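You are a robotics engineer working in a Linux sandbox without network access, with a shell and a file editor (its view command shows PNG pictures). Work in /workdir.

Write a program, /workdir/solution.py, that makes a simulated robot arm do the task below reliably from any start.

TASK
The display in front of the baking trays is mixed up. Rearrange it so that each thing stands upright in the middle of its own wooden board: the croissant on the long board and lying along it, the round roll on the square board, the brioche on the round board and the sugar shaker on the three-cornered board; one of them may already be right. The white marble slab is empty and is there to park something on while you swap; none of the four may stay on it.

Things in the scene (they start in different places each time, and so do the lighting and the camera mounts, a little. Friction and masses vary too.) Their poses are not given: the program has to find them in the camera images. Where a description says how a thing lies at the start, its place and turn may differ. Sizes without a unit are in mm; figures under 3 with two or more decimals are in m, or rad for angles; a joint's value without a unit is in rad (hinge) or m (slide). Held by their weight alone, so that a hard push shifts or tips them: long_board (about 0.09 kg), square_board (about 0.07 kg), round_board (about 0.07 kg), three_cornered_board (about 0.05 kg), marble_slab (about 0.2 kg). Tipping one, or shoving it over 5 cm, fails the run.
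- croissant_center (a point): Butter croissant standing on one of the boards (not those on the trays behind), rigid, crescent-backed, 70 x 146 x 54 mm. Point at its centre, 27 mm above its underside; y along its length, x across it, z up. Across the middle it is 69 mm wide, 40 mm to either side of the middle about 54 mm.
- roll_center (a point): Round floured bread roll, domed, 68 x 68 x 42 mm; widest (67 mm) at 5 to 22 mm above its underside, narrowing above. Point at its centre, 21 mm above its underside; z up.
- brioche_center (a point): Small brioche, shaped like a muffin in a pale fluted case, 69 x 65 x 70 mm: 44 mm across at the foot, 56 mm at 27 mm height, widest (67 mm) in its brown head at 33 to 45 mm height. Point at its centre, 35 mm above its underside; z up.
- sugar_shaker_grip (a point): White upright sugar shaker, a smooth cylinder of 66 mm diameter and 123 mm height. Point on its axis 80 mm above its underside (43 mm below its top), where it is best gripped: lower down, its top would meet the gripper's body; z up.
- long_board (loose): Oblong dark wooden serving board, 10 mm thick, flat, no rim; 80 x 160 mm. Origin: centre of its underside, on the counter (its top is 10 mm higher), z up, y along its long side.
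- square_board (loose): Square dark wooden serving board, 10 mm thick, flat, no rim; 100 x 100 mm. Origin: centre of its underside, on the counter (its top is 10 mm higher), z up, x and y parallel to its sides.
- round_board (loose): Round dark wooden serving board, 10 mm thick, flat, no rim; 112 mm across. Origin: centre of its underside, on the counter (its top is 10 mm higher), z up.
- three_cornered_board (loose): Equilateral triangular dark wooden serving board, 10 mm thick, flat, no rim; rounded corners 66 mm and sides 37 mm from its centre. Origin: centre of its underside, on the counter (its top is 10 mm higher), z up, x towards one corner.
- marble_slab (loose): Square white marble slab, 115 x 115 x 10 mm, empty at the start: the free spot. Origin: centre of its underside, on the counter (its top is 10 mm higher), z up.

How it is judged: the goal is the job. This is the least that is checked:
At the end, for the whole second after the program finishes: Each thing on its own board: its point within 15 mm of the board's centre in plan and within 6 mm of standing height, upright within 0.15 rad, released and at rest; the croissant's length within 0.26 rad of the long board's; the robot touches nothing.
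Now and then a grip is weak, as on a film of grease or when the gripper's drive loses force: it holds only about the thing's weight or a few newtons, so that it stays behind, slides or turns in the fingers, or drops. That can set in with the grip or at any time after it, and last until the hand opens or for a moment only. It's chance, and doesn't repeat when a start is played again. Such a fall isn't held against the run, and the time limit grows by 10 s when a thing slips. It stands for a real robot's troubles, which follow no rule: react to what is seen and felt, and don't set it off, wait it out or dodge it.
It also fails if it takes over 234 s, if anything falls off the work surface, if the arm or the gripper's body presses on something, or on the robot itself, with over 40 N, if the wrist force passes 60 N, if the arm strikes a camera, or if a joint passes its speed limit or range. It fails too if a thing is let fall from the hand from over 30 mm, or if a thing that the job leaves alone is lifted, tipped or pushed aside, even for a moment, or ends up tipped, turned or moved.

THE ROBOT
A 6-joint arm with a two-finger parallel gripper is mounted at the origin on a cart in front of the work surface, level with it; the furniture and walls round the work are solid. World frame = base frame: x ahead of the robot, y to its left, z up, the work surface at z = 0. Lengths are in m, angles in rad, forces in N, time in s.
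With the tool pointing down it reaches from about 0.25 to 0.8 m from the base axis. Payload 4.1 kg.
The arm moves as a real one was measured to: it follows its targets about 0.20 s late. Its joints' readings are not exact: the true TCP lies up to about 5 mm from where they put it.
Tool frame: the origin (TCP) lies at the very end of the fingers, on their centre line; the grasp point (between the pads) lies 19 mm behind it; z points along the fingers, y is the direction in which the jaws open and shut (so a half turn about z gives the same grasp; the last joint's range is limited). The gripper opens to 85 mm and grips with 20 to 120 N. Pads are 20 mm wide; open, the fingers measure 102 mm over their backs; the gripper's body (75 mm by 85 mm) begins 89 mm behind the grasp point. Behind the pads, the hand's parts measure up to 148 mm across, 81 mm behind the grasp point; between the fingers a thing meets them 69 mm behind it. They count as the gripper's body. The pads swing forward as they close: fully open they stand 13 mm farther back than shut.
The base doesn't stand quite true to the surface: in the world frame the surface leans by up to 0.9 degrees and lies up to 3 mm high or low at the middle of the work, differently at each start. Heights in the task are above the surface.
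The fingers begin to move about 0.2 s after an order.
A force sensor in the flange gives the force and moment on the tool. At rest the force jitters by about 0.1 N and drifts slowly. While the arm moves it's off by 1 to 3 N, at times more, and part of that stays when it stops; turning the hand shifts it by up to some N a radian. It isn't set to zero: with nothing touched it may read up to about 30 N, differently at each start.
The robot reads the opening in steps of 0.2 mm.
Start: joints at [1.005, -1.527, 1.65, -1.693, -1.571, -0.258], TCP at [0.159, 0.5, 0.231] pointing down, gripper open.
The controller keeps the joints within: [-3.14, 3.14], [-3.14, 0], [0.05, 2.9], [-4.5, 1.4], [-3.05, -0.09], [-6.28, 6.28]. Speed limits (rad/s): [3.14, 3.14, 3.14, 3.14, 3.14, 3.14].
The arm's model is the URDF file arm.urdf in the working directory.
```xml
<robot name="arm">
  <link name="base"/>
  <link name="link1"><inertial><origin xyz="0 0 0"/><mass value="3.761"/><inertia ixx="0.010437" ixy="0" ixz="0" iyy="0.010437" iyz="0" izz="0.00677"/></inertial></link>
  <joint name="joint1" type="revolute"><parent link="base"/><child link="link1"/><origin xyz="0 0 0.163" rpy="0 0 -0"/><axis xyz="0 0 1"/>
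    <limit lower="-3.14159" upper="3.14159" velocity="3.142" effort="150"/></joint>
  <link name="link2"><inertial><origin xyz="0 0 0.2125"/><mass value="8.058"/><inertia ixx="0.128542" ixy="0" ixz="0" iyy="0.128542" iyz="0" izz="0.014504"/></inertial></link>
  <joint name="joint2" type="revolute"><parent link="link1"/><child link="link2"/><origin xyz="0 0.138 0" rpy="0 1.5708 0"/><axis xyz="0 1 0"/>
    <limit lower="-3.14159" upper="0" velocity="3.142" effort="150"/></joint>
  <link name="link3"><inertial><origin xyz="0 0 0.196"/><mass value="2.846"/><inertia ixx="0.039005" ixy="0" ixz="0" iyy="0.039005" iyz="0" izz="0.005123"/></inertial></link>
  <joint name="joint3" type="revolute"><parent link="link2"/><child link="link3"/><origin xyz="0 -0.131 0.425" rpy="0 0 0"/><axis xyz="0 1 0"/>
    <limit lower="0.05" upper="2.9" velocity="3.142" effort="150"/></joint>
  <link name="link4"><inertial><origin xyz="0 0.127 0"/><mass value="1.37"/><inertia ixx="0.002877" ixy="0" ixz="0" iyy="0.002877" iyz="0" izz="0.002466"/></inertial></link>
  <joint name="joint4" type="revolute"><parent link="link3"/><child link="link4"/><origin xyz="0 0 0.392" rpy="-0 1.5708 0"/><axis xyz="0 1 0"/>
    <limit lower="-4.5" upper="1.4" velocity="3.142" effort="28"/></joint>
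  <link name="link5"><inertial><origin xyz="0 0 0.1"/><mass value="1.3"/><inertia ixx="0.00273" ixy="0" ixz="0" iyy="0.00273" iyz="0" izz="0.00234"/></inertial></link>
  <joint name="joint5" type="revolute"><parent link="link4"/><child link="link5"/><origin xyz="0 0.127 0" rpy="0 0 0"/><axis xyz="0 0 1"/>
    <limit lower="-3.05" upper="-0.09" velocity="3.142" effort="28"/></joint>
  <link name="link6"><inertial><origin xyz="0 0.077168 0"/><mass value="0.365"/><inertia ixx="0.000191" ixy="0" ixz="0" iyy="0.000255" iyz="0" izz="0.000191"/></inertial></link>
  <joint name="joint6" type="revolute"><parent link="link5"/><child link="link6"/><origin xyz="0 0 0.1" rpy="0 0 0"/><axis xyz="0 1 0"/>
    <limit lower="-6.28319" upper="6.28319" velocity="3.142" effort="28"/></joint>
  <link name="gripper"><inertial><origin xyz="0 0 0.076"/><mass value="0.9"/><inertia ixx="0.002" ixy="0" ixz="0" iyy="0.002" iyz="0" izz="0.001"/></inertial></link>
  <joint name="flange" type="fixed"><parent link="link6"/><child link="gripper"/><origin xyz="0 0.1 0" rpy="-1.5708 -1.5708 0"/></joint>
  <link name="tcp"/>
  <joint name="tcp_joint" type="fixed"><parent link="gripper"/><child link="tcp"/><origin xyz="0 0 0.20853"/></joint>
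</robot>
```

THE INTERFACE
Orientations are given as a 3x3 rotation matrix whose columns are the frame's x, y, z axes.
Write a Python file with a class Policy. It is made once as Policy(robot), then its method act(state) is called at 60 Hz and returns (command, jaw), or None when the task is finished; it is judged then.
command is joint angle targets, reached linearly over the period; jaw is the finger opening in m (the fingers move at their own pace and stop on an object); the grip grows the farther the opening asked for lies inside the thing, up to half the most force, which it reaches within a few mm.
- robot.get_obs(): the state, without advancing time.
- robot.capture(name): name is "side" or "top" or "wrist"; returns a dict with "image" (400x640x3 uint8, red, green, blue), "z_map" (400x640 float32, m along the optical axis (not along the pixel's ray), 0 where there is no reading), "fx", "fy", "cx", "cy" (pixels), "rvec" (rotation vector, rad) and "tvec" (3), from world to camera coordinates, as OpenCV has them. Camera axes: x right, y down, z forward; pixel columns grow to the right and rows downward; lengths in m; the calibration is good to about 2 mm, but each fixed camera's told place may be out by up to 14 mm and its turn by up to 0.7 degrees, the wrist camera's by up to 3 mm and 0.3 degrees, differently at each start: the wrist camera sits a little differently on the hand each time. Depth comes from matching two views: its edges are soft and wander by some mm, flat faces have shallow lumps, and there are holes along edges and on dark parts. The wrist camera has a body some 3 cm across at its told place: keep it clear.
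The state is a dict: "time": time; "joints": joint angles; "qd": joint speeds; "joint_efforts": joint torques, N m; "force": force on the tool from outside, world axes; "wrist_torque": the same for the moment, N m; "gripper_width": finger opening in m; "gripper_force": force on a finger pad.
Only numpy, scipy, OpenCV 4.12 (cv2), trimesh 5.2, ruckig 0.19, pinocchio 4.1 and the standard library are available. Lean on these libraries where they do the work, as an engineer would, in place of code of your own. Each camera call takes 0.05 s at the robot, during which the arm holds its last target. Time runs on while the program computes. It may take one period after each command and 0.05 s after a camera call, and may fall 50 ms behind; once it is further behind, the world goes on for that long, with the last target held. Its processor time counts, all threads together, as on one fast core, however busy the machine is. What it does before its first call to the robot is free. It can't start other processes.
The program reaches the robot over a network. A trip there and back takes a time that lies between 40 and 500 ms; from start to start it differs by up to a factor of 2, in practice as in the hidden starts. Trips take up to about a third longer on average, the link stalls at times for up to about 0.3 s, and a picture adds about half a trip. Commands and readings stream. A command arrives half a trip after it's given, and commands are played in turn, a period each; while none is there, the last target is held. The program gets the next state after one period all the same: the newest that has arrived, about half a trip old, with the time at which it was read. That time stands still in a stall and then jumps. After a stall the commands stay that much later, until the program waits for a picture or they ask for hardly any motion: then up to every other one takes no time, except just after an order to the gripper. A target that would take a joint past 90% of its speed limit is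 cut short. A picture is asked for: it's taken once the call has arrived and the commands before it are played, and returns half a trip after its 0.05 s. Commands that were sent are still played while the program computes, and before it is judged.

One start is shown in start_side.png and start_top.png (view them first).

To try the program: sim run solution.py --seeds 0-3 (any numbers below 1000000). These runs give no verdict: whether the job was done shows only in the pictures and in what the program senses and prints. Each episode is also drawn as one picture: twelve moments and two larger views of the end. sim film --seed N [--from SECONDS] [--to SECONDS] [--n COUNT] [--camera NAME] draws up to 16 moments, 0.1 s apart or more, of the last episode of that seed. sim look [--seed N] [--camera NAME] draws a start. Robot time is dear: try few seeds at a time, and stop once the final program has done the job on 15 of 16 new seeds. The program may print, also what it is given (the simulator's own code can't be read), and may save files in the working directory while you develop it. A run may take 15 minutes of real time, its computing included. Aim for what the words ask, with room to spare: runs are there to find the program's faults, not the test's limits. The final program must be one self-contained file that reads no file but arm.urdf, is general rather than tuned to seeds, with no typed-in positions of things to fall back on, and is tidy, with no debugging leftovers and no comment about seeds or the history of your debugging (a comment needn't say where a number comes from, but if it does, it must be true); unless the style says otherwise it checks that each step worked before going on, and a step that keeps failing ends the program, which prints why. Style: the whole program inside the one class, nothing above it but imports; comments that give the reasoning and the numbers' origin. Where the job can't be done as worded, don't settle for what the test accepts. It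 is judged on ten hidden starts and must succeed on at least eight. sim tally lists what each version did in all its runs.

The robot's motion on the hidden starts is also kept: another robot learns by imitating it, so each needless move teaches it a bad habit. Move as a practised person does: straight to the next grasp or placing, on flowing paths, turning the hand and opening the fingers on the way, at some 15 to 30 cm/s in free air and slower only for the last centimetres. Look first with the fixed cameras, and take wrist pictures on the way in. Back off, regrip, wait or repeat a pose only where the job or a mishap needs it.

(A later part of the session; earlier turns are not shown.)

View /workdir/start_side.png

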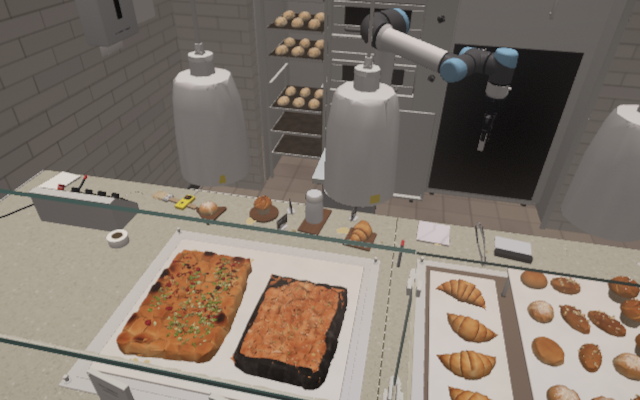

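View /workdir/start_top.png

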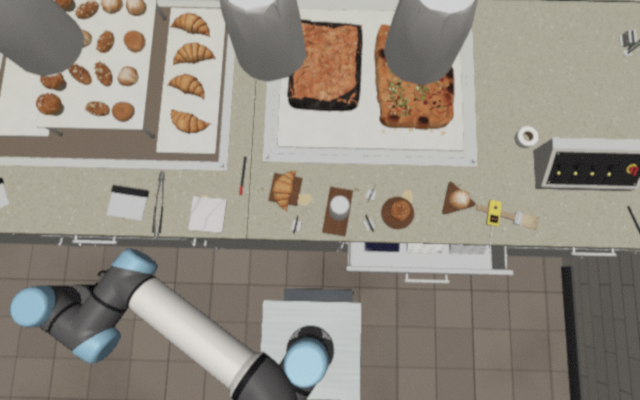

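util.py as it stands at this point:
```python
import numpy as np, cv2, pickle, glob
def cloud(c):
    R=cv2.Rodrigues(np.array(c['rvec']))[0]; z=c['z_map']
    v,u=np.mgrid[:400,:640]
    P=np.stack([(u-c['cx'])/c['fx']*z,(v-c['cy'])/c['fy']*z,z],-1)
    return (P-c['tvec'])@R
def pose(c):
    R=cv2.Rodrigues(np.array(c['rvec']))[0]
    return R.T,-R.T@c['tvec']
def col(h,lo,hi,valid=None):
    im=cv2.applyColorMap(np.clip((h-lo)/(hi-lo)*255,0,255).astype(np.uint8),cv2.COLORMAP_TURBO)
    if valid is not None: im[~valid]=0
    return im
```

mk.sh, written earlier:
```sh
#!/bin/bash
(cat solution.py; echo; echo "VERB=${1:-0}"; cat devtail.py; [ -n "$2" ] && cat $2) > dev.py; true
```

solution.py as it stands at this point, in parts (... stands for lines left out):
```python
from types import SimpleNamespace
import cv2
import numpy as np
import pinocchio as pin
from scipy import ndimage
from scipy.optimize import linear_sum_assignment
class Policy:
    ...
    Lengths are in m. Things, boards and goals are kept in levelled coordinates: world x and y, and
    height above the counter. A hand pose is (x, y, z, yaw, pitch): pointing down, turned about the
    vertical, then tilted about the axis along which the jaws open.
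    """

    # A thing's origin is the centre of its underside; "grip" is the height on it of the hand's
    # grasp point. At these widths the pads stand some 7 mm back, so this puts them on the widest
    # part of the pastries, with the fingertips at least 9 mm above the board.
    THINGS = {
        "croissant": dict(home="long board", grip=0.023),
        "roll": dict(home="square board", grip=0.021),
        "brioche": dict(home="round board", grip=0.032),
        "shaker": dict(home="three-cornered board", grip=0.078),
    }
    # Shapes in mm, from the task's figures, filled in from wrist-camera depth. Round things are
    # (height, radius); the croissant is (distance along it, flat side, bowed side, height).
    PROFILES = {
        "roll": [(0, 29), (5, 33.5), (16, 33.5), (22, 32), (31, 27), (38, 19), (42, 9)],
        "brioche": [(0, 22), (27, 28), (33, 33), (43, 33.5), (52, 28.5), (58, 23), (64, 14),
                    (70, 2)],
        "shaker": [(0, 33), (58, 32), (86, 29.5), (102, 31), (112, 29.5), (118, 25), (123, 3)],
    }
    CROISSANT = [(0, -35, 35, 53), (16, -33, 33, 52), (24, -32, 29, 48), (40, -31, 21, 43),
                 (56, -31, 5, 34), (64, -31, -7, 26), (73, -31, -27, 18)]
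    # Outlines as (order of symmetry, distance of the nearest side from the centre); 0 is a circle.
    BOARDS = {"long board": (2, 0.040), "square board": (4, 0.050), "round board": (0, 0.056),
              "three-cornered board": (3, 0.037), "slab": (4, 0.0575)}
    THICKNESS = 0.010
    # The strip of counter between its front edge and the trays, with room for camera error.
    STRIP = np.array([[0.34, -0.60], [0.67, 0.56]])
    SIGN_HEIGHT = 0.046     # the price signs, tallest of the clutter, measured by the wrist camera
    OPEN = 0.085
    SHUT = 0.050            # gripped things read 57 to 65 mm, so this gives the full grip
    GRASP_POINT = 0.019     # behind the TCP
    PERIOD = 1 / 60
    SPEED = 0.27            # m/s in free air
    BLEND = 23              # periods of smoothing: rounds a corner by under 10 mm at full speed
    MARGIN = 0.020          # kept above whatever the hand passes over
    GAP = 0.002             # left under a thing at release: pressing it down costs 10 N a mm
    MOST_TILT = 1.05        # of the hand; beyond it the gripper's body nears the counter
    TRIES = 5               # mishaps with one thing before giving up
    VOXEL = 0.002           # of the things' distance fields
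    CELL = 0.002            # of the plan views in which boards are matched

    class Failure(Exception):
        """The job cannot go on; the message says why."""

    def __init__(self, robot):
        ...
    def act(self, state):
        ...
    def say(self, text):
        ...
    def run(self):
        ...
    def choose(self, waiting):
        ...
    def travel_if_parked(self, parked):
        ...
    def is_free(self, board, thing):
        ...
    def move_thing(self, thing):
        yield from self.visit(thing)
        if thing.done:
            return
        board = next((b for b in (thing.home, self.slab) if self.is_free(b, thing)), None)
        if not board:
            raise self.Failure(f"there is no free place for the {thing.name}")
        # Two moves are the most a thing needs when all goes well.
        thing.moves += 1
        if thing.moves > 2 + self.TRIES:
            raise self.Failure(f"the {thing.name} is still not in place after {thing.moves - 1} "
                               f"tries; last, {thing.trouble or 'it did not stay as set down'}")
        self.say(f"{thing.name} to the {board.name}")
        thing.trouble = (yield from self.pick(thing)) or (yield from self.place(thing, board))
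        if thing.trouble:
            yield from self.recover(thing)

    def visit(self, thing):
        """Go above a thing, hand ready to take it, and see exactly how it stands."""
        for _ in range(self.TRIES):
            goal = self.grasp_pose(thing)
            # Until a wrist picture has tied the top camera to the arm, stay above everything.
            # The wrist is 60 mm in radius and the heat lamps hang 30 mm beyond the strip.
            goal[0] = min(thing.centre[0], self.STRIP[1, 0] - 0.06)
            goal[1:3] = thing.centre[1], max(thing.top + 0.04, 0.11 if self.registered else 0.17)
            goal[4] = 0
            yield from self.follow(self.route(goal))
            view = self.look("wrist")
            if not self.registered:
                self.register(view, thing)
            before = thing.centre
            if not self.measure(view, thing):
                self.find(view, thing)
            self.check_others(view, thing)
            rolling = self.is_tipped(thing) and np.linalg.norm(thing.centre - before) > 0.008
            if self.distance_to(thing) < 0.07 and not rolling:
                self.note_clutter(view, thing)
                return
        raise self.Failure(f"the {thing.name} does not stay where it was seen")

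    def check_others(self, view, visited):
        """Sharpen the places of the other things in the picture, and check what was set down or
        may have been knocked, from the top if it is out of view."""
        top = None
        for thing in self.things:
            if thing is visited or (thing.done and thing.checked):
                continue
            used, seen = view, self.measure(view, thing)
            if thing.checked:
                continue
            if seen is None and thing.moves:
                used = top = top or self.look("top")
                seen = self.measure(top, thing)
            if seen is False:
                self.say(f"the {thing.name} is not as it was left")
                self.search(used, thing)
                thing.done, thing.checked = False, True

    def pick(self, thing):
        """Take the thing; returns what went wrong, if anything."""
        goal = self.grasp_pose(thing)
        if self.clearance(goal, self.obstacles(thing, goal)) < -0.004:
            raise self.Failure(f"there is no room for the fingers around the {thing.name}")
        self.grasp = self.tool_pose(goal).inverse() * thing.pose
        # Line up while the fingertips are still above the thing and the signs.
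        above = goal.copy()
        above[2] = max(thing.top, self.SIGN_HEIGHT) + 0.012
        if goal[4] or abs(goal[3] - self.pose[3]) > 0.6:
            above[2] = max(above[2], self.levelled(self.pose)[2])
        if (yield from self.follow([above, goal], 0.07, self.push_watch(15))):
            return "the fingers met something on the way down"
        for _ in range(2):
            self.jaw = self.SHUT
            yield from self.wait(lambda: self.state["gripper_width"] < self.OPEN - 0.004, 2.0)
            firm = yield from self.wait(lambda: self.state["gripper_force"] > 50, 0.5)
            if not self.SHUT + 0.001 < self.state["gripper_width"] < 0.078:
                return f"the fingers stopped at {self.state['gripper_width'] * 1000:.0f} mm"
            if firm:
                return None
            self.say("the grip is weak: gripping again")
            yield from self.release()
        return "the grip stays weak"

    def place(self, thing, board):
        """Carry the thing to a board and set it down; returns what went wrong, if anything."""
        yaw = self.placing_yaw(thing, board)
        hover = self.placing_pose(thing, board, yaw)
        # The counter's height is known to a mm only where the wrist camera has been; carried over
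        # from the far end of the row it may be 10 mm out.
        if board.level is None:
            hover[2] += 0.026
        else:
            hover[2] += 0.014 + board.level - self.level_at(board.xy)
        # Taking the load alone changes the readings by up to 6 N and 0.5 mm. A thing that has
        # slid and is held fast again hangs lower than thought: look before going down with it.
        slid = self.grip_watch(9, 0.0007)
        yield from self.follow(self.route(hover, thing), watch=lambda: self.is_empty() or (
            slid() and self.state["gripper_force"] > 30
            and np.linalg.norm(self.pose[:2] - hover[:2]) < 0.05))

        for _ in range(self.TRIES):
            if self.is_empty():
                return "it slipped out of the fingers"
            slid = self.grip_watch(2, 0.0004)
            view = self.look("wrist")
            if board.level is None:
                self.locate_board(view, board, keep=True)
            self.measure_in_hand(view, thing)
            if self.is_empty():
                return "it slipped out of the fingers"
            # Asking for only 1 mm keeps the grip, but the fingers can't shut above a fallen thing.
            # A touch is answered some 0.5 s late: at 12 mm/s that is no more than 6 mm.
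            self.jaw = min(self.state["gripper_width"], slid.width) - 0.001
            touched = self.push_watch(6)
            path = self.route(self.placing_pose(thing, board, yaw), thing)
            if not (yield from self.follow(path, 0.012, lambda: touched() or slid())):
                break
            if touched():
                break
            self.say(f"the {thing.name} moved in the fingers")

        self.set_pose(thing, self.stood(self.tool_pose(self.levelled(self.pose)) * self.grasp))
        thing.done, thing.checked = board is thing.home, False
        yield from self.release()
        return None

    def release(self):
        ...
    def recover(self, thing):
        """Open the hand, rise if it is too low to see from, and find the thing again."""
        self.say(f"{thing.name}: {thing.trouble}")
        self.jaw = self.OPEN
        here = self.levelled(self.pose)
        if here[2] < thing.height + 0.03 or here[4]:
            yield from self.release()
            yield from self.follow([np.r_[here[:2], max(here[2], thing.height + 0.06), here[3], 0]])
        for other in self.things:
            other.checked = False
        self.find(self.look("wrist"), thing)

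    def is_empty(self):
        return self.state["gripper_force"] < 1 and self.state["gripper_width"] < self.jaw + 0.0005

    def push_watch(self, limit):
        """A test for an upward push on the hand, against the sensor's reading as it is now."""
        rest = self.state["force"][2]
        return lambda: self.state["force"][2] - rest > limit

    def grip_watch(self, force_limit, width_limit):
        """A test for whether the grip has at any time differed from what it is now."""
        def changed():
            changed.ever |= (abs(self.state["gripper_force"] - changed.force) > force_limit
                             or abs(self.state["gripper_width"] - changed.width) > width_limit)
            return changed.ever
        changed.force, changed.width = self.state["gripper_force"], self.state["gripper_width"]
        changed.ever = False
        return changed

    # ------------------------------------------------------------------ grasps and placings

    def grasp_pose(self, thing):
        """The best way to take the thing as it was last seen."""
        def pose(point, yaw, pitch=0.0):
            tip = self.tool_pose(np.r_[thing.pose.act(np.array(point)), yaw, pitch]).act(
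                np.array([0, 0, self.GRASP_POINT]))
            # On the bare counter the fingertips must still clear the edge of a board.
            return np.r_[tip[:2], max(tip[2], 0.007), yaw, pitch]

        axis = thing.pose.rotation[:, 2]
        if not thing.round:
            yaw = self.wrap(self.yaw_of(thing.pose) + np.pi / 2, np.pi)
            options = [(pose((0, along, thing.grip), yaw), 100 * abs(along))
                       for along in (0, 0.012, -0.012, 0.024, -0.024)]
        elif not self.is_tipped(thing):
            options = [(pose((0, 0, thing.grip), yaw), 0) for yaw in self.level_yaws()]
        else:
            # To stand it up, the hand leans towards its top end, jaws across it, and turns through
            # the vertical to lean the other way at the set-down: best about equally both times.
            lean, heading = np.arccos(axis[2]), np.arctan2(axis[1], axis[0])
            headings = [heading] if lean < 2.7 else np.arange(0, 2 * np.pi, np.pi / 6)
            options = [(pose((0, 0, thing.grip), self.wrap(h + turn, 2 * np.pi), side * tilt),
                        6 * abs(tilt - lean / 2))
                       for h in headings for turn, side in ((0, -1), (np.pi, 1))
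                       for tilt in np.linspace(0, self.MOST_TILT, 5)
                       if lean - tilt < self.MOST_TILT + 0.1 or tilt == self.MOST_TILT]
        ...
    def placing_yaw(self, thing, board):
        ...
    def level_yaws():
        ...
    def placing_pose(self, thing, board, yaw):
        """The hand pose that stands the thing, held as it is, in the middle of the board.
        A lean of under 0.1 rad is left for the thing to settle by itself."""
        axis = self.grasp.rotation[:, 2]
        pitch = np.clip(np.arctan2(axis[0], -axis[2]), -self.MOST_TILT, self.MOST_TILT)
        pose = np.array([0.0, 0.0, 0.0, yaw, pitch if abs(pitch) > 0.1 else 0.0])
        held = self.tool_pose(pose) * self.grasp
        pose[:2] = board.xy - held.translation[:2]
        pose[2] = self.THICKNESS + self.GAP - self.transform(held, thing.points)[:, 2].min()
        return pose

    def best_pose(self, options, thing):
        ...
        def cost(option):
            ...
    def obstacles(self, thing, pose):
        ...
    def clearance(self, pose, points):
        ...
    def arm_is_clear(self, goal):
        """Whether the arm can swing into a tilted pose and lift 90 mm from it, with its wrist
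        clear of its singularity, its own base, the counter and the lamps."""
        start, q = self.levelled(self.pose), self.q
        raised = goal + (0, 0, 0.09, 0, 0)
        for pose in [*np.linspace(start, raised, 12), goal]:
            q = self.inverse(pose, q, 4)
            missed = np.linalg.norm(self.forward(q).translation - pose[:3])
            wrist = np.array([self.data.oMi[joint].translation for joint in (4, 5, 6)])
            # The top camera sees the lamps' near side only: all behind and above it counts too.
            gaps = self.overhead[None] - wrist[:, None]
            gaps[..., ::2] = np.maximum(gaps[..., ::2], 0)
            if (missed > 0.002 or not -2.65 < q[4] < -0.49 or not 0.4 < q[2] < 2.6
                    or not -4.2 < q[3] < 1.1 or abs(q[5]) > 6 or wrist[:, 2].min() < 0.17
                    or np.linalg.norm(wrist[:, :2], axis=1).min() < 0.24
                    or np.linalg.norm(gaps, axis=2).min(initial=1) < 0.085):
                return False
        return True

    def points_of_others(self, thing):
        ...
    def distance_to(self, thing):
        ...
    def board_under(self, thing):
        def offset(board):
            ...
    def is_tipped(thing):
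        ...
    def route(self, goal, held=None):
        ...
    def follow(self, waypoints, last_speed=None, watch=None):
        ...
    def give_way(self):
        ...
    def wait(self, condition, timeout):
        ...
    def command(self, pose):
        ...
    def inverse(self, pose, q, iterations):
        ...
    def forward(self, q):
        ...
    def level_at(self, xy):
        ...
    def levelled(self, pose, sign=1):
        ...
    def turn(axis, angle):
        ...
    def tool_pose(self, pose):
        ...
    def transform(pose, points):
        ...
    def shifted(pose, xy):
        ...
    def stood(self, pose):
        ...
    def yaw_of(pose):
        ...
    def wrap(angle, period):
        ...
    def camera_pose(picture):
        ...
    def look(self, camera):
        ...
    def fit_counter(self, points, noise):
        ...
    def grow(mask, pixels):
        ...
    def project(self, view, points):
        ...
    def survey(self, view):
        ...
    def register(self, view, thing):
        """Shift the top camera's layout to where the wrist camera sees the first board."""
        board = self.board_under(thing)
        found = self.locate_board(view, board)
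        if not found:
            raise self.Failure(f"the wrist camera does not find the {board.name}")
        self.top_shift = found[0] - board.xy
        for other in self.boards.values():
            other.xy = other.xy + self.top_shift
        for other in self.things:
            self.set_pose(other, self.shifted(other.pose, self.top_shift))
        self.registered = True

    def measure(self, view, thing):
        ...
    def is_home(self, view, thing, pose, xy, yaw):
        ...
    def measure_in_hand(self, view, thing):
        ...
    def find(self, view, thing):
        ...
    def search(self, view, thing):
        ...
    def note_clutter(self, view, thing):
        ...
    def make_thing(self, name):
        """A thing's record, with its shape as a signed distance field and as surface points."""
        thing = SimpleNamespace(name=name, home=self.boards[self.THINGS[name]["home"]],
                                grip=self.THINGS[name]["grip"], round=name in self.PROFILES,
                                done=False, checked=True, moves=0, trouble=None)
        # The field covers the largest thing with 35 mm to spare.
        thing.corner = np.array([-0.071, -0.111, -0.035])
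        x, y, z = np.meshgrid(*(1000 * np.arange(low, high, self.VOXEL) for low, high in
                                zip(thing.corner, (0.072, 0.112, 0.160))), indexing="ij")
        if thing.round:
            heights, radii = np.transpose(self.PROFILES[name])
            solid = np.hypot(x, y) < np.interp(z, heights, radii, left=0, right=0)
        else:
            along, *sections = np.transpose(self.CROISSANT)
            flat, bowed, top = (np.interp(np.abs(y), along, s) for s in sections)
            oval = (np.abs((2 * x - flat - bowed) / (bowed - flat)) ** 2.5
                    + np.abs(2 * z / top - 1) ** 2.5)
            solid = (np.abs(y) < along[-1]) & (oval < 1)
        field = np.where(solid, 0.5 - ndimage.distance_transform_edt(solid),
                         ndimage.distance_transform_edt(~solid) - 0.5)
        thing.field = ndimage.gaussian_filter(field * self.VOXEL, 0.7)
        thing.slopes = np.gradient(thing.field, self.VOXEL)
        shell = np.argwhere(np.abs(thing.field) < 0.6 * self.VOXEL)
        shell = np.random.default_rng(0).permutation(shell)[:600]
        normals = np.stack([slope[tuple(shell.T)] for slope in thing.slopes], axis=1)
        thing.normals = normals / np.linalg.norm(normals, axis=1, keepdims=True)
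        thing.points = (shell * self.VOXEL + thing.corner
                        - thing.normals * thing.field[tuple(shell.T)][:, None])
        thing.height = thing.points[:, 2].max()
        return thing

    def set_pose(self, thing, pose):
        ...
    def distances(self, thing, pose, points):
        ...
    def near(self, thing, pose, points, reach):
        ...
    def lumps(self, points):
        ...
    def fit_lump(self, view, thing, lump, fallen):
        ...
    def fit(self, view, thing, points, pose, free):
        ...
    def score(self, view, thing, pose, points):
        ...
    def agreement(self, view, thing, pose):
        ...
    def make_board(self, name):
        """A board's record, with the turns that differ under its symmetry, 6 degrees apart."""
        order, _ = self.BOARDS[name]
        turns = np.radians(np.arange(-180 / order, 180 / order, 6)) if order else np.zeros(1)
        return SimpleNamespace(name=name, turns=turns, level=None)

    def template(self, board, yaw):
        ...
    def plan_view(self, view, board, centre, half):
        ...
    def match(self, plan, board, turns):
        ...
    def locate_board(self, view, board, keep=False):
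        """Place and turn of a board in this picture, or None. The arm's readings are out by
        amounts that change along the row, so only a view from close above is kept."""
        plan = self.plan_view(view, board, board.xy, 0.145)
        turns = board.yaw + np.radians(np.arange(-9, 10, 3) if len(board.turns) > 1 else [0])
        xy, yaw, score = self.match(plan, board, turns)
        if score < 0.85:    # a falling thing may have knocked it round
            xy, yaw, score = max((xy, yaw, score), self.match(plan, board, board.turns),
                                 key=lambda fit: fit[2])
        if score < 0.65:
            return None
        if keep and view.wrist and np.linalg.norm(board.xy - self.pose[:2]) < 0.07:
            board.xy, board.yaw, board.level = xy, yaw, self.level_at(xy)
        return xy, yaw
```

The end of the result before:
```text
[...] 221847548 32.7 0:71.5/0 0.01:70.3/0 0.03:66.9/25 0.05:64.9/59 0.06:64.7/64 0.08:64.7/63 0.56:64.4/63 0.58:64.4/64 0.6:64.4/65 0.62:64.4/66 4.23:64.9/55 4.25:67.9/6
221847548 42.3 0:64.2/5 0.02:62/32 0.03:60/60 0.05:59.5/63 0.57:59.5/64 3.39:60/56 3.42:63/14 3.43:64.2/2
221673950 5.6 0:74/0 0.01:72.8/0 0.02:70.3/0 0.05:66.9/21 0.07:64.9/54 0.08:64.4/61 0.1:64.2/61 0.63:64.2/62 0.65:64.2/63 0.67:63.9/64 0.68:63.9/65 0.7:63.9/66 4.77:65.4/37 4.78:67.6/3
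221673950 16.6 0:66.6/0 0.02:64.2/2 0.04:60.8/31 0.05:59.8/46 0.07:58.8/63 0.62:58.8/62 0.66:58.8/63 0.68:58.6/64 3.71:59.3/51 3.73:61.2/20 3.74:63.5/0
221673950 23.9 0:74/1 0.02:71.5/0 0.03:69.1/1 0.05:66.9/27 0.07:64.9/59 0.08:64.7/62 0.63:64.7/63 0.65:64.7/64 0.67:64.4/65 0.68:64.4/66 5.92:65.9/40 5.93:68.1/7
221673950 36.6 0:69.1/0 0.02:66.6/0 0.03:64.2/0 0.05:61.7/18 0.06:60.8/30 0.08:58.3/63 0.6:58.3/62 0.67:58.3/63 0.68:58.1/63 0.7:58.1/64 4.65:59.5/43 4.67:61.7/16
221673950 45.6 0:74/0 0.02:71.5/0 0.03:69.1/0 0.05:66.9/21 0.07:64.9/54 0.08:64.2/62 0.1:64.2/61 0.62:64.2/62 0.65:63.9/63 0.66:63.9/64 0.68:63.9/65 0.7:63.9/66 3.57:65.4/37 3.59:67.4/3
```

```bash
cd /workdir; python3 - <<'E'
s=open('solution.py').read()
def rep(a,b):
    global s
    assert a in s,a
    s=s.replace(a,b)
i=s.index("    def grip_watch(");j=s.index("    # ------------------------------------------------------------------ grasps")
s=s[:i]+'''    def slip_watch(self):
        """A test for whether the thing has, at any time from now, moved in the fingers.

        Taking the load was measured to change the grip by up to 7 N and 0.8 mm, 2 N at a reading;
        a slip shows as a jump of 5 N or more.
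        """
        force = last = self.state["gripper_force"]
        width, slipped = self.state["gripper_width"], False

        def test():
            nonlocal last, slipped
            now = self.state["gripper_force"]
            slipped |= (abs(now - last) > 3.5 or abs(now - force) > 9
                        or abs(self.state["gripper_width"] - width) > 0.0011)
            last = now
            return slipped
        return test

'''+s[j:]
rep('''        # Taking the load alone changes the readings by up to 6 N and 0.5 mm. A thing that has
        # slid and is held fast again hangs lower than thought: look before going down with it.
        slid = self.grip_watch(9, 0.0007)
''','''        # A thing that has slid and is held fast again hangs lower than thought: stop above the
        # board and look. One that is still held weakly is best got down without delay.
        slid = self.slip_watch()
''')
rep('''            slid = self.grip_watch(2, 0.0004)
            view = self.look("wrist")
''','''            view = self.look("wrist")
            slid = self.slip_watch()
''')
rep('''min(self.state["gripper_width"], slid.width) - 0.001''','''self.state["gripper_width"] - 0.001''')
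rep('''            if not self.SHUT + 0.001 <''','''            yield from self.wait(lambda: False, 0.05)   # for the pads to bed in
            if not self.SHUT + 0.001 <''')
open('solution.py','w').write(s)
E
cat > audit.py <<'E'
    def run(s):
        yield from super().run()
        s.say('AUDIT'); global VERB; v=VERB; VERB=1
        yield from s.visit(s.things[0])
        s.say('board yaw %.2f'%s.things[0].home.yaw)
E
./mk.sh 1 audit.py; sim run dev.py --seeds 9-12 > out.txt; grep -v -e 'stands on' -e 'measure [rbs]' -e grasp out.txt
```

```text
seed 9: ran (45.69 s, 0.49 s of it while the program computed)
  peaks (forces smoothed over 0.04 s; joint_speed as a share of its limit): {'wrist_N': 22.74, 'joint_speed': 0.23}
  printed:
      3.0 s     measure croissant W True 0.79 d=0.20 z=0.0100 moved [4.1 4.  3.5] dyaw -0.04 lean 0.00 off [4.7 5.3] yaw -1.36
      3.0 s  shaker to the slab
      9.0 s     inhand 0.96 d=[-0.3  2.3 -0.3] rot=[ 0. -0.  0.] w=0.0603 f=65 z=0.028
     14.7 s     measure croissant W True 0.76 d=0.01 z=0.0100 moved [0.9 5.6 0. ] dyaw -0.03 lean 0.00 off [3.1 8.6] yaw -1.42
     15.1 s  croissant to the long board
     18.6 s     inhand 0.83 d=[-1.1 -1.   1. ] rot=[-0.    0.   -0.01] w=0.0642 f=66 z=0.014
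     24.2 s  the croissant is 1 mm from its board's centre
     24.2 s     measure croissant T True 0.74 d=0.61 z=0.0100 moved [-0.5  0.3  0. ] dyaw 0.00 lean 0.00 off [-0.5  0.3] yaw 0.01
     24.2 s  the brioche is 7 mm from its board's centre
     24.2 s  roll to the square board
     28.6 s     inhand 0.85 d=[-0.6  2.4  0.4] rot=[-0. -0.  0.] w=0.0630 f=65 z=0.015
     34.4 s  the roll is 5 mm from its board's centre
     34.4 s  shaker to the three-cornered board
     38.0 s     inhand 0.96 d=[-0.5  2.1 -0.2] rot=[ 0. -0. -0.] w=0.0603 f=65 z=0.016
     41.1 s  the shaker is 3 mm from its board's centre
     41.1 s  all four stand on their own boards
     41.1 s  AUDIT
     44.2 s  the croissant is 1 mm from its board's centre
     44.2 s     measure croissant W True 0.79 d=0.00 z=0.0100 moved [0.7 0.6 0. ] dyaw -0.03 lean 0.00 off [ 0.6 -0.1] yaw -0.02
     44.2 s  board yaw -1.39
    tag 222577953
seed 10: ran (54.26 s, 0.44 s of it while the program computed)
  peaks (forces smoothed over 0.04 s; joint_speed as a share of its limit): {'wrist_N': 21.67, 'joint_speed': 0.41}
  printed:
      3.5 s  roll to the slab
      7.5 s     inhand 0.86 d=[1.  1.8 1. ] rot=[0. 0. 0.] w=0.0637 f=66 z=0.026
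     13.4 s     measure croissant W True 0.8 d=0.27 z=0.0100 moved [-3.8  9.6  3.5] dyaw 0.05 lean 0.00 off [-5.4  9.2] yaw 1.52
     14.0 s  brioche to the round board
     20.3 s     inhand 0.91 d=[ 0.4 -3.9 -0.9] rot=[ 0. -0.  0.] w=0.0595 f=64 z=0.016
     25.3 s     measure croissant W True 0.73 d=0.18 z=0.0100 moved [ 2.6 -7.1  0. ] dyaw -0.01 lean 0.00 off [-2.8  2. ] yaw 1.51
     25.9 s  the brioche is 4 mm from its board's centre
     25.9 s  shaker to the three-cornered board
     30.6 s     inhand 0.97 d=[ 0.2 -0.3  0.5] rot=[ 0. -0.  0.] w=0.0603 f=65 z=0.015
     34.9 s     measure croissant W True 0.79 d=0.01 z=0.0100 moved [ 1.9 12.6  0. ] dyaw 0.01 lean 0.00 off [-4.3  6.5] yaw 1.50
     35.4 s  the shaker is 6 mm from its board's centre
     35.4 s  croissant to the long board
     39.1 s     inhand 0.83 d=[ 0.4 -4.5  1.7] rot=[-0.    0.    0.01] w=0.0644 f=66 z=0.014
     43.2 s  the croissant is 4 mm from its board's centre
     43.2 s     measure croissant W True 0.8 d=0.21 z=0.0100 moved [-1.3 -4.1  0. ] dyaw -0.02 lean 0.00 off [-1.3 -4.1] yaw -0.02
     43.2 s  roll to the square board
     47.7 s     inhand 0.86 d=[-0.2  1.7  1.3] rot=[0. 0. 0.] w=0.0637 f=66 z=0.015
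     51.1 s  the roll is 1 mm from its board's centre
     51.1 s  all four stand on their own boards
     51.1 s  AUDIT
     52.7 s  the croissant is 2 mm from its board's centre
     52.7 s     measure croissant W True 0.79 d=0.01 z=0.0100 moved [0.6 5.3 0. ] dyaw 0.01 lean 0.00 off [-0.9  1.2] yaw -0.01
     52.7 s  board yaw 1.36
    tag 222577903
seed 11: ran (56.78 s, 0.45 s of it while the program computed)
  peaks (forces smoothed over 0.04 s; joint_speed as a share of its limit): {'wrist_N': 21.57, 'joint_speed': 0.26}
  printed:
      4.2 s     measure croissant W True 0.81 d=0.23 z=0.0100 moved [4.8 1.6 1.6] dyaw 0.07 lean 0.00 off [-0.  -2.4] yaw 1.47
      4.2 s  shaker to the slab
      8.2 s     inhand 0.97 d=[0.2 2.4 1. ] rot=[-0. -0.  0.] w=0.0590 f=65 z=0.027
     13.4 s     measure croissant W True 0.76 d=0.01 z=0.0100 moved [-1.1  8.5  0. ] dyaw -0.03 lean 0.00 off [-0.4  3.1] yaw 1.44
     14.1 s  croissant to the long board
     18.2 s     inhand 0.82 d=[ 0.3 -1.9  1.7] rot=[-0.    0.   -0.02] w=0.0642 f=66 z=0.014
     24.4 s  the croissant is 4 mm from its board's centre
     24.4 s     measure croissant T True 0.71 d=0.55 z=0.0100 moved [ 2.3 -2.9  0. ] dyaw 0.00 lean 0.00 off [ 2.3 -2.9] yaw 0.02
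     24.4 s  roll to the square board
     28.9 s     inhand 0.87 d=[ 0.8 -0.7  1.7] rot=[0. 0. 0.] w=0.0603 f=65 z=0.014
     32.9 s  the roll is 4 mm from its board's centre
     32.9 s  brioche to the round board
     36.9 s     inhand 0.88 d=[0.1 0.9 1.4] rot=[-0.  0.  0.] w=0.0605 f=65 z=0.014
     43.7 s  the brioche is 6 mm from its board's centre
     43.7 s  shaker to the three-cornered board
     49.1 s     inhand 0.97 d=[0.2 2.7 1. ] rot=[-0. -0.  0.] w=0.0590 f=65 z=0.015
     52.7 s  the shaker is 3 mm from its board's centre
     52.7 s  all four stand on their own boards
     52.7 s  AUDIT
     55.2 s  the croissant is 3 mm from its board's centre
     55.2 s     measure croissant W True 0.79 d=0.00 z=0.0100 moved [-2.3  3.1  0. ] dyaw -0.03 lean 0.00 off [ 1.8 -2.8] yaw -0.00
     55.2 s  board yaw 1.28
    tag 222577908
seed 12: ran (51.01 s, 0.47 s of it while the program computed)
  peaks (forces smoothed over 0.04 s; joint_speed as a share of its limit): {'wrist_N': 27.88, 'joint_speed': 0.22}
  printed:
      3.0 s  shaker to the slab
      8.9 s     inhand 0.97 d=[0.4 1.5 1.9] rot=[ 0. -0.  0.] w=0.0586 f=64 z=0.023
     13.1 s     measure croissant W True 0.78 d=0.01 z=0.0100 moved [6.2 9.8 2. ] dyaw -0.08 lean 0.00 off [-4.6  8.3] yaw -1.46
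     13.1 s  croissant to the long board
     18.1 s     inhand 0.83 d=[-0.6 -2.9  2.6] rot=[-0.    0.   -0.02] w=0.0637 f=66 z=0.014
     22.7 s  the croissant is 3 mm from its board's centre
     22.7 s     measure croissant T True 0.71 d=0.34 z=0.0100 moved [-2.8 -0.3  0. ] dyaw -0.00 lean 0.00 off [-2.8 -0.3] yaw 0.02
     22.7 s  roll to the square board
     26.4 s     inhand 0.87 d=[0.8 4.  2.6] rot=[-0.  0. -0.] w=0.0620 f=65 z=0.014
     31.2 s  the roll is 6 mm from its board's centre
     31.2 s  brioche to the round board
     34.4 s     inhand 0.95 d=[-0.3 -0.8  2.2] rot=[0. 0. 0.] w=0.0632 f=66 z=0.014
     39.6 s  the brioche is 3 mm from its board's centre
     39.6 s  shaker to the three-cornered board
     44.7 s     inhand 0.97 d=[0.3 1.2 1.8] rot=[0. 0. 0.] w=0.0586 f=64 z=0.014
     47.8 s  the shaker is 3 mm from its board's centre
     47.8 s  all four stand on their own boards
     47.8 s  AUDIT
     49.5 s  the croissant is 2 mm from its board's centre
     49.5 s     measure croissant W True 0.78 d=0.00 z=0.0100 moved [1.8 0.6 0. ] dyaw -0.01 lean 0.00 off [-1.1  1.2] yaw 0.01
     49.5 s  board yaw 1.37
    tag 222578181
seed 9 drawn, picture: /workdir/pics/film_50_9.png
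seed 10 drawn, picture: /workdir/pics/film_50_10.png
seed 11 drawn, picture: /workdir/pics/film_50_11.png
seed 12 drawn, picture: /workdir/pics/film_50_12.png
4 run
```

```bash
cd /workdir; cat > t4.py <<'E'
from util import *
import solution, pinocchio as pin
np.set_printoptions(precision=1,suppress=True,linewidth=200)
class Rb:
    def get_obs(s): return P.state
    def capture(s,n): return s.p
r=Rb();P=solution.Policy(r);ims=[];t=P.things[0];acc=[]
for f in sorted(glob.glob('data/r_2225*')):
    d=pickle.load(open(f,'rb'));p=d['pics'][0]
    P.hand_eye=P.camera_pose(p).inverse()*P.forward(d['log'][0][0]['joints'])
    for p in d['pics'][2:]:
        if p['name']!='wrist': continue
        r.p=p;P.state=p['state'];v=P.look('wrist')
        if p['state']['gripper_width']<.08:
            if p['cur']!='croissant': continue
            P.grasp=pin.SE3(p['grasp']);P.measure_in_hand(v,t);tool=v.pose*P.hand_eye;tool.translation=P.levelled(tool.translation);pose=tool*P.grasp
            print('in hand',P.grasp.translation*1e3)
        else:
            L=[l for l in P.lumps(v.raised) if np.linalg.norm(l[:,:2].mean(0)-p['pose'][:2])<.03]
            if not L: continue
            pose,sc=P.fit_lump(v,t,L[0],False)
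            if sc<.65: continue
            Q=P.transform(pose.inverse(),P.near(t,pose,v.raised,.012));acc.append(Q*1e3)
        g=np.mgrid[-90:90:.4,-50:50:.4][::-1].reshape(2,-1).T/1e3
        u,w,_=P.project(v,P.transform(pose,np.c_[g,np.full(len(g),.026)]))
        im=cv2.remap(p['image'][...,::-1],np.float32(u).reshape(450,250),np.float32(w).reshape(450,250),1)
        cv2.rectangle(im,(125-87,225-182),(125+87,225+182),(255,0,0));ims.append(im)
while len(ims)%6: ims.append(ims[0]*0)
cv2.imwrite('a.png',np.vstack([np.hstack(ims[i:i+6]) for i in range(0,len(ims),6)]))
Q=np.vstack(acc);Q=Q[abs(Q[:,1])<10]
for z in range(14,50,4):
    k=abs(Q[:,2]-z)<2;print(z,np.median(Q[k&(Q[:,0]<0),0]).round(1),np.median(Q[k&(Q[:,0]>0),0]).round(1))
E
python3 t4.py
```

View /workdir/a.png

```text
in hand [ 0.4 -4.5  5.7]
in hand [ 0.3 -1.9  5.7]
in hand [-1.1 -1.   5. ]
in hand [-0.6 -2.9  6.6]
14 -36.5 34.2
18 -35.7 33.4
22 -35.0 32.0
26 -34.2 31.0
30 -33.5 29.4
34 -32.9 27.9
38 -30.9 25.8
42 -27.7 22.5
46 -22.8 18.0
```

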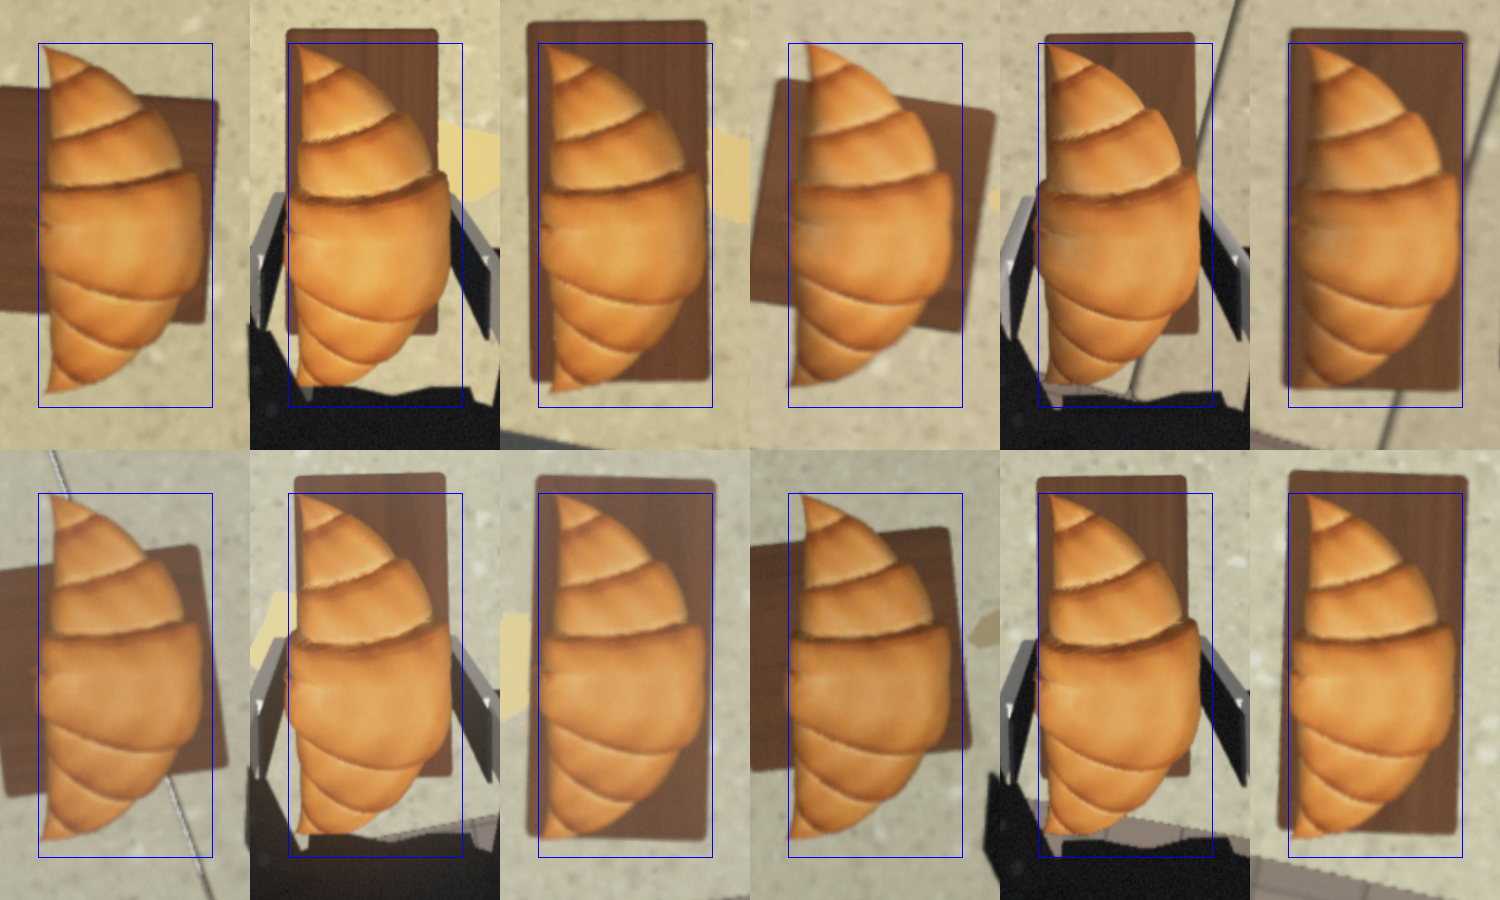

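```bash
cd /workdir; python3 - <<'E'
s=open('solution.py').read()
i=s.index("    CROISSANT =");j=s.index("    # Outlines as")
s=s[:i]+'''    CROISSANT = [(0, -32, 35, 53), (16, -30, 35, 52), (24, -29, 32, 48), (40, -28, 24, 43),
                 (56, -28, 8, 34), (64, -28, -4, 26), (73, -28, -24, 18)]
'''+s[j:]
open('solution.py','w').write(s)
E
cat > drop.py <<'E'
_P2=Policy
class Policy(_P2):
    def place(s,thing,board):
        s.n=getattr(s,'n',{})
        first=thing.name not in s.n; s.n[thing.name]=1
        a=s.pose[:2].copy();D=np.linalg.norm(a-board.xy);k=0;g=super().place(thing,board);frac=np.random.uniform(.3,.7)
        while True:
            try: q,j=next(g)
            except StopIteration as e: return e.value
            if first and np.linalg.norm(s.pose[:2]-a)>frac*D and k<12:
                k+=1;j=.075
                if k==1: s.say('STAGED DROP of %s'%thing.name)
            yield q,j
E
./mk.sh 1 drop.py; sim run dev.py --seeds 13 > out.txt; grep -v -e 'stands on' out.txt
```

```text
seed 13: ran (13.93 s, 0.4 s of it while the program computed)
  peaks (forces smoothed over 0.04 s; joint_speed as a share of its limit): {'wrist_N': 10.56, 'joint_speed': 0.28}
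  printed:
      5.9 s     measure shaker W True 0.97 d=0.02 z=0.0100 moved [ 1.6 -0.4 -0.7] dyaw -0.00 lean 0.00 off [ 5.9 -1.3] yaw -1.01
      5.9 s  the brioche is 4 mm from its board's centre
      5.9 s     measure brioche W True 0.87 d=0.14 z=0.0100 moved [1.5 1.3 1.4] dyaw -0.00 lean 0.00 off [-2.7  3. ] yaw 1.49
      5.9 s  shaker to the slab
      5.9 s     grasp [ 0.459 -0.374  0.069  0.     0.   ] clr 0.060
      9.0 s  STAGED DROP of shaker
     10.4 s  shaker: it slipped out of the fingers
     12.4 s  found the shaker, leaning 1.6 rad
     12.4 s  stopped: the arm cannot stand the shaker up from where it lies
    tag 222704589
seed 13 drawn, picture: /workdir/pics/film_51_13.png
1 run
```

```bash
cd /workdir; sim film --seed 13 --from 9.8 --to 13.8 --n 12 --camera top
```

View /workdir/pics/film_51_13.png

```text
picture: /workdir/pics/part_2_13.png
```

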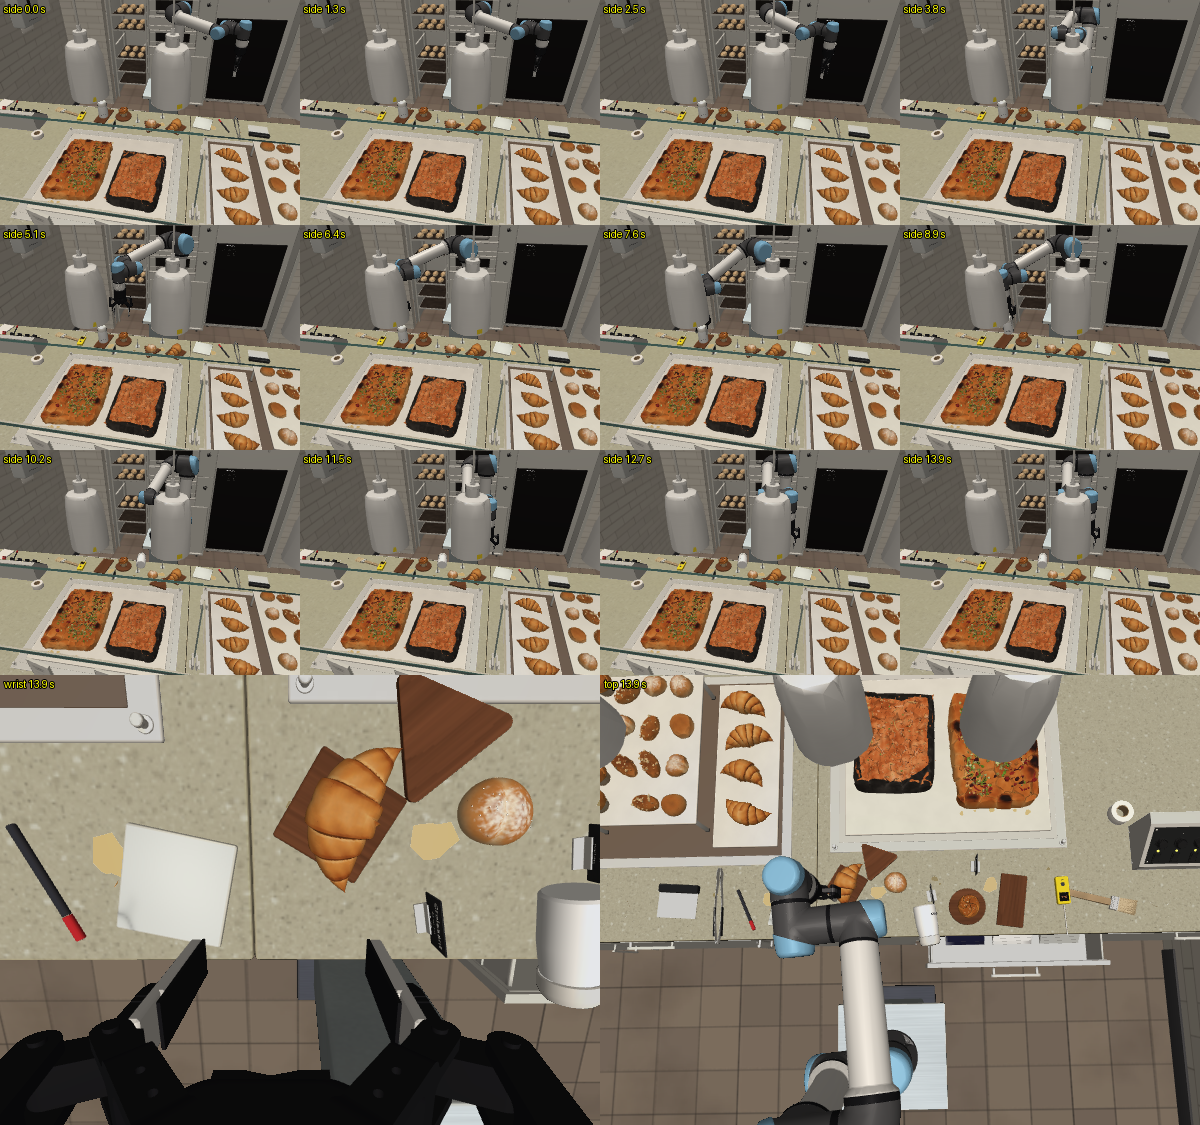

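```bash
cd /workdir; python3 - <<'E'
s=open('solution.py').read()
def rep(a,b):
    global s
    assert a in s,a
    s=s.replace(a,b)
rep('''    # part of the pastries, with the fingertips at least 9 mm above the board.
''','''    # part of the pastries, with the fingertips at least 9 mm above the board. "tilt" is the most
    # the hand can lean with the thing standing, before the wrist gets down among the others.
''')
rep('grip=0.023)','grip=0.023, tilt=0.9)');rep('grip=0.021)','grip=0.021, tilt=1.0)');rep('grip=0.032)','grip=0.032, tilt=1.05)');rep('grip=0.078)','grip=0.078, tilt=1.2)')
rep('''    MOST_TILT = 1.05        # of the hand; beyond it the gripper's body nears the counter
''','')
rep('''        thing = SimpleNamespace(name=name, home=self.boards[self.THINGS[name]["home"]],
                                grip=self.THINGS[name]["grip"], round=name in self.PROFILES,
                                done=False, checked=True, moves=0, trouble=None)
''','''        thing = SimpleNamespace(name=name, **self.THINGS[name], round=name in self.PROFILES,
                                done=False, checked=True, moves=0, trouble=None)
        thing.home = self.boards[thing.home]
''')
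rep("-self.MOST_TILT, self.MOST_TILT)","-thing.tilt, thing.tilt)")
rep('''            # the vertical to lean the other way at the set-down: best about equally both times.
''','''            # the vertical to lean the other way at the set-down: best about equally both times.
            # What the two tilts fall short by is left for the thing to settle onto its foot.
''')
rep('''                        6 * abs(tilt - lean / 2))''','''                        6 * abs(tilt - lean / 2) + 15 * max(0, lean - tilt - thing.tilt))''')
rep('''                       for tilt in np.linspace(0, self.MOST_TILT, 5)
                       if lean - tilt < self.MOST_TILT + 0.1 or tilt == self.MOST_TILT]''','''                       for tilt in np.linspace(0, 1, 6)]''')
rep("wrist[:, 2].min() < 0.17","wrist[:, 2].min() < 0.18")
rep('''        yield from self.visit(thing)
        if thing.done:
            return
        board = next((b for b in (thing.home, self.slab) if self.is_free(b, thing)), None)
        if not board:
            raise self.Failure(f"there is no free place for the {thing.name}")
''','''        view = yield from self.visit(thing)
        if thing.done:
            return
        for board in (thing.home, self.slab):
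            if not board.checked and self.is_free(board, thing):
                self.find_board(view, board)
            if self.is_free(board, thing):
                break
        else:
            raise self.Failure(f"there is no free place for the {thing.name}")
''')
rep('''                self.note_clutter(view, thing)
                return
''','''                self.note_clutter(view, thing)
                return view
''')
rep('''        for other in self.things:
            other.checked = False
''','''        # A falling thing can knock the others, and the boards too.
        for other in [*self.things, *self.boards.values()]:
            other.checked = False
''')
rep("turns=turns, level=None)","turns=turns, level=None, checked=True)")
rep('''            board.xy, board.yaw, board.level = xy, yaw, self.level_at(xy)
        return xy, yaw
''','''            board.xy, board.yaw, board.level = xy, yaw, self.level_at(xy)
            board.checked = True
        return xy, yaw

    def find_board(self, view, board):
        """Make sure of an empty board after a fall, looking 0.2 m around where it was. One that
        neither camera can see is taken to be there still: the placing on it is checked later."""
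        for camera in ("wrist", "top"):
            view = view if camera == "wrist" else self.look(camera)
            xy, yaw, score = self.match(self.plan_view(view, board, board.xy, 0.3), board,
                                        board.turns)
            if score > 0.88:
                turned = len(board.turns) > 1 and abs(self.wrap(
                    yaw - board.yaw, 2 * np.pi / self.BOARDS[board.name][0])) > 0.08
                if turned or np.linalg.norm(xy - board.xy) > 0.010:
                    board.xy, board.yaw, board.level = xy, yaw, None
                board.checked = True
                return
''')
rep('''        top = None
        for thing in self.things:''','''        top = None
        for thing in self.things:''')
rep("if seen is None and thing.moves:","if seen is None and any(t.moves for t in self.things):")
open('solution.py','w').write(s)
E
cat > t5.py <<'E'
from util import *
import solution, pinocchio as pin, io, contextlib, time
class Rb:
    def get_obs(s): return P.state
    def capture(s,n): return s.p
r=Rb();P=solution.Policy(r);d=pickle.load(open('data/r_222577903.pkl','rb'));r.p=d['pics'][1];P.state=dict(d['log'][0][0]);q0=P.state['joints']
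with contextlib.redirect_stdout(io.StringIO()): P.survey(P.look('top'))
print(P.overhead[:,0].min(),P.overhead[:,2].min(),len(P.overhead))
rng=np.random.default_rng(0)
def go(w,**k):
    Q=np.array([P.q]+[c[0] for c in P.follow(w,**k)]);return abs(np.diff(Q,axis=0)).max()*60 if len(Q)>1 else 0
for t,lean,h in ((P.things[3],1.57,.033),(P.things[2],1.3,.022),(P.things[1],3.1,.042)):
    res=[];keep=t.pose.copy()
    for i in range(60):
        xy=np.array([rng.uniform(.4,.61),rng.uniform(-.45,.45)]);hd=rng.uniform(-np.pi,np.pi)
        R=P.turn('z',hd)@P.turn('y',lean);P.set_pose(t,pin.SE3(R,np.r_[xy-R[:2,2]*t.height/2,h]))
        if np.linalg.norm(P.points_of_others(t)[:,:2]-xy,axis=1).min()<.075: continue
        P.pose=np.r_[xy,.12,0,0];P.q=np.array(q0)
        for p in np.linspace([.159,.5,.231,1.26,0],P.pose,10): P.q=P.inverse(p,P.q,4)
        try:
            t0=time.process_time();g=P.grasp_pose(t);t0=time.process_time()-t0;v=go(P.route(np.r_[xy,.12,g[3],0]));g=P.grasp_pose(t);v=max(v,go([np.r_[g[:2],.12,g[3:]],g]));P.grasp=P.tool_pose(g).inverse()*t.pose
            b=P.slab if i%2 else t.home
            if not P.is_free(b,t): b=P.slab
            y=P.placing_yaw(t,b);pl=P.placing_pose(t,b,y);v=max(v,go(P.route(pl,t)))
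            rest=np.arccos(min(1,(P.tool_pose(pl)*P.grasp).rotation[2,2]));v=max(v,go(P.route(np.r_[xy,.12,0,0])))
            res.append((abs(g[4]),abs(pl[4]),rest,v,abs(y-g[3]),t0))
        except P.Failure as e: print('  fail',xy.round(2),round(hd,1),P.pose[4].round(2))
    print(t.name,len(res),np.percentile(res,[0,50,90,100],axis=0).T.round(2).tolist());P.set_pose(t,keep)
E
OMP_NUM_THREADS=1 python3 t5.py
```

```text
0.7167515 0.30619997 1792
shaker 35 [[0.2, 0.8, 0.8, 0.8], [0.77, 0.77, 1.2, 1.2], [0.0, 0.0, 0.17, 0.17], [0.97, 1.5, 1.77, 1.82], [0.0, 0.52, 1.47, 1.57], [0.0, 0.0, 0.01, 0.01]]
brioche 28 [[0.0, 0.6, 0.6, 0.6], [0.7, 0.7, 1.05, 1.05], [0.0, 0.0, 0.11, 0.25], [1.04, 1.5, 1.51, 2.2], [0.0, 0.79, 1.39, 1.83], [0.0, 0.0, 0.01, 0.01]]
roll 31 [[0.6, 0.8, 0.8, 0.8], [1.0, 1.0, 1.0, 1.0], [1.3, 1.34, 1.38, 1.56], [1.06, 1.5, 1.55, 1.93], [0.52, 1.05, 2.09, 2.09], [0.03, 0.05, 0.06, 0.06]]
```

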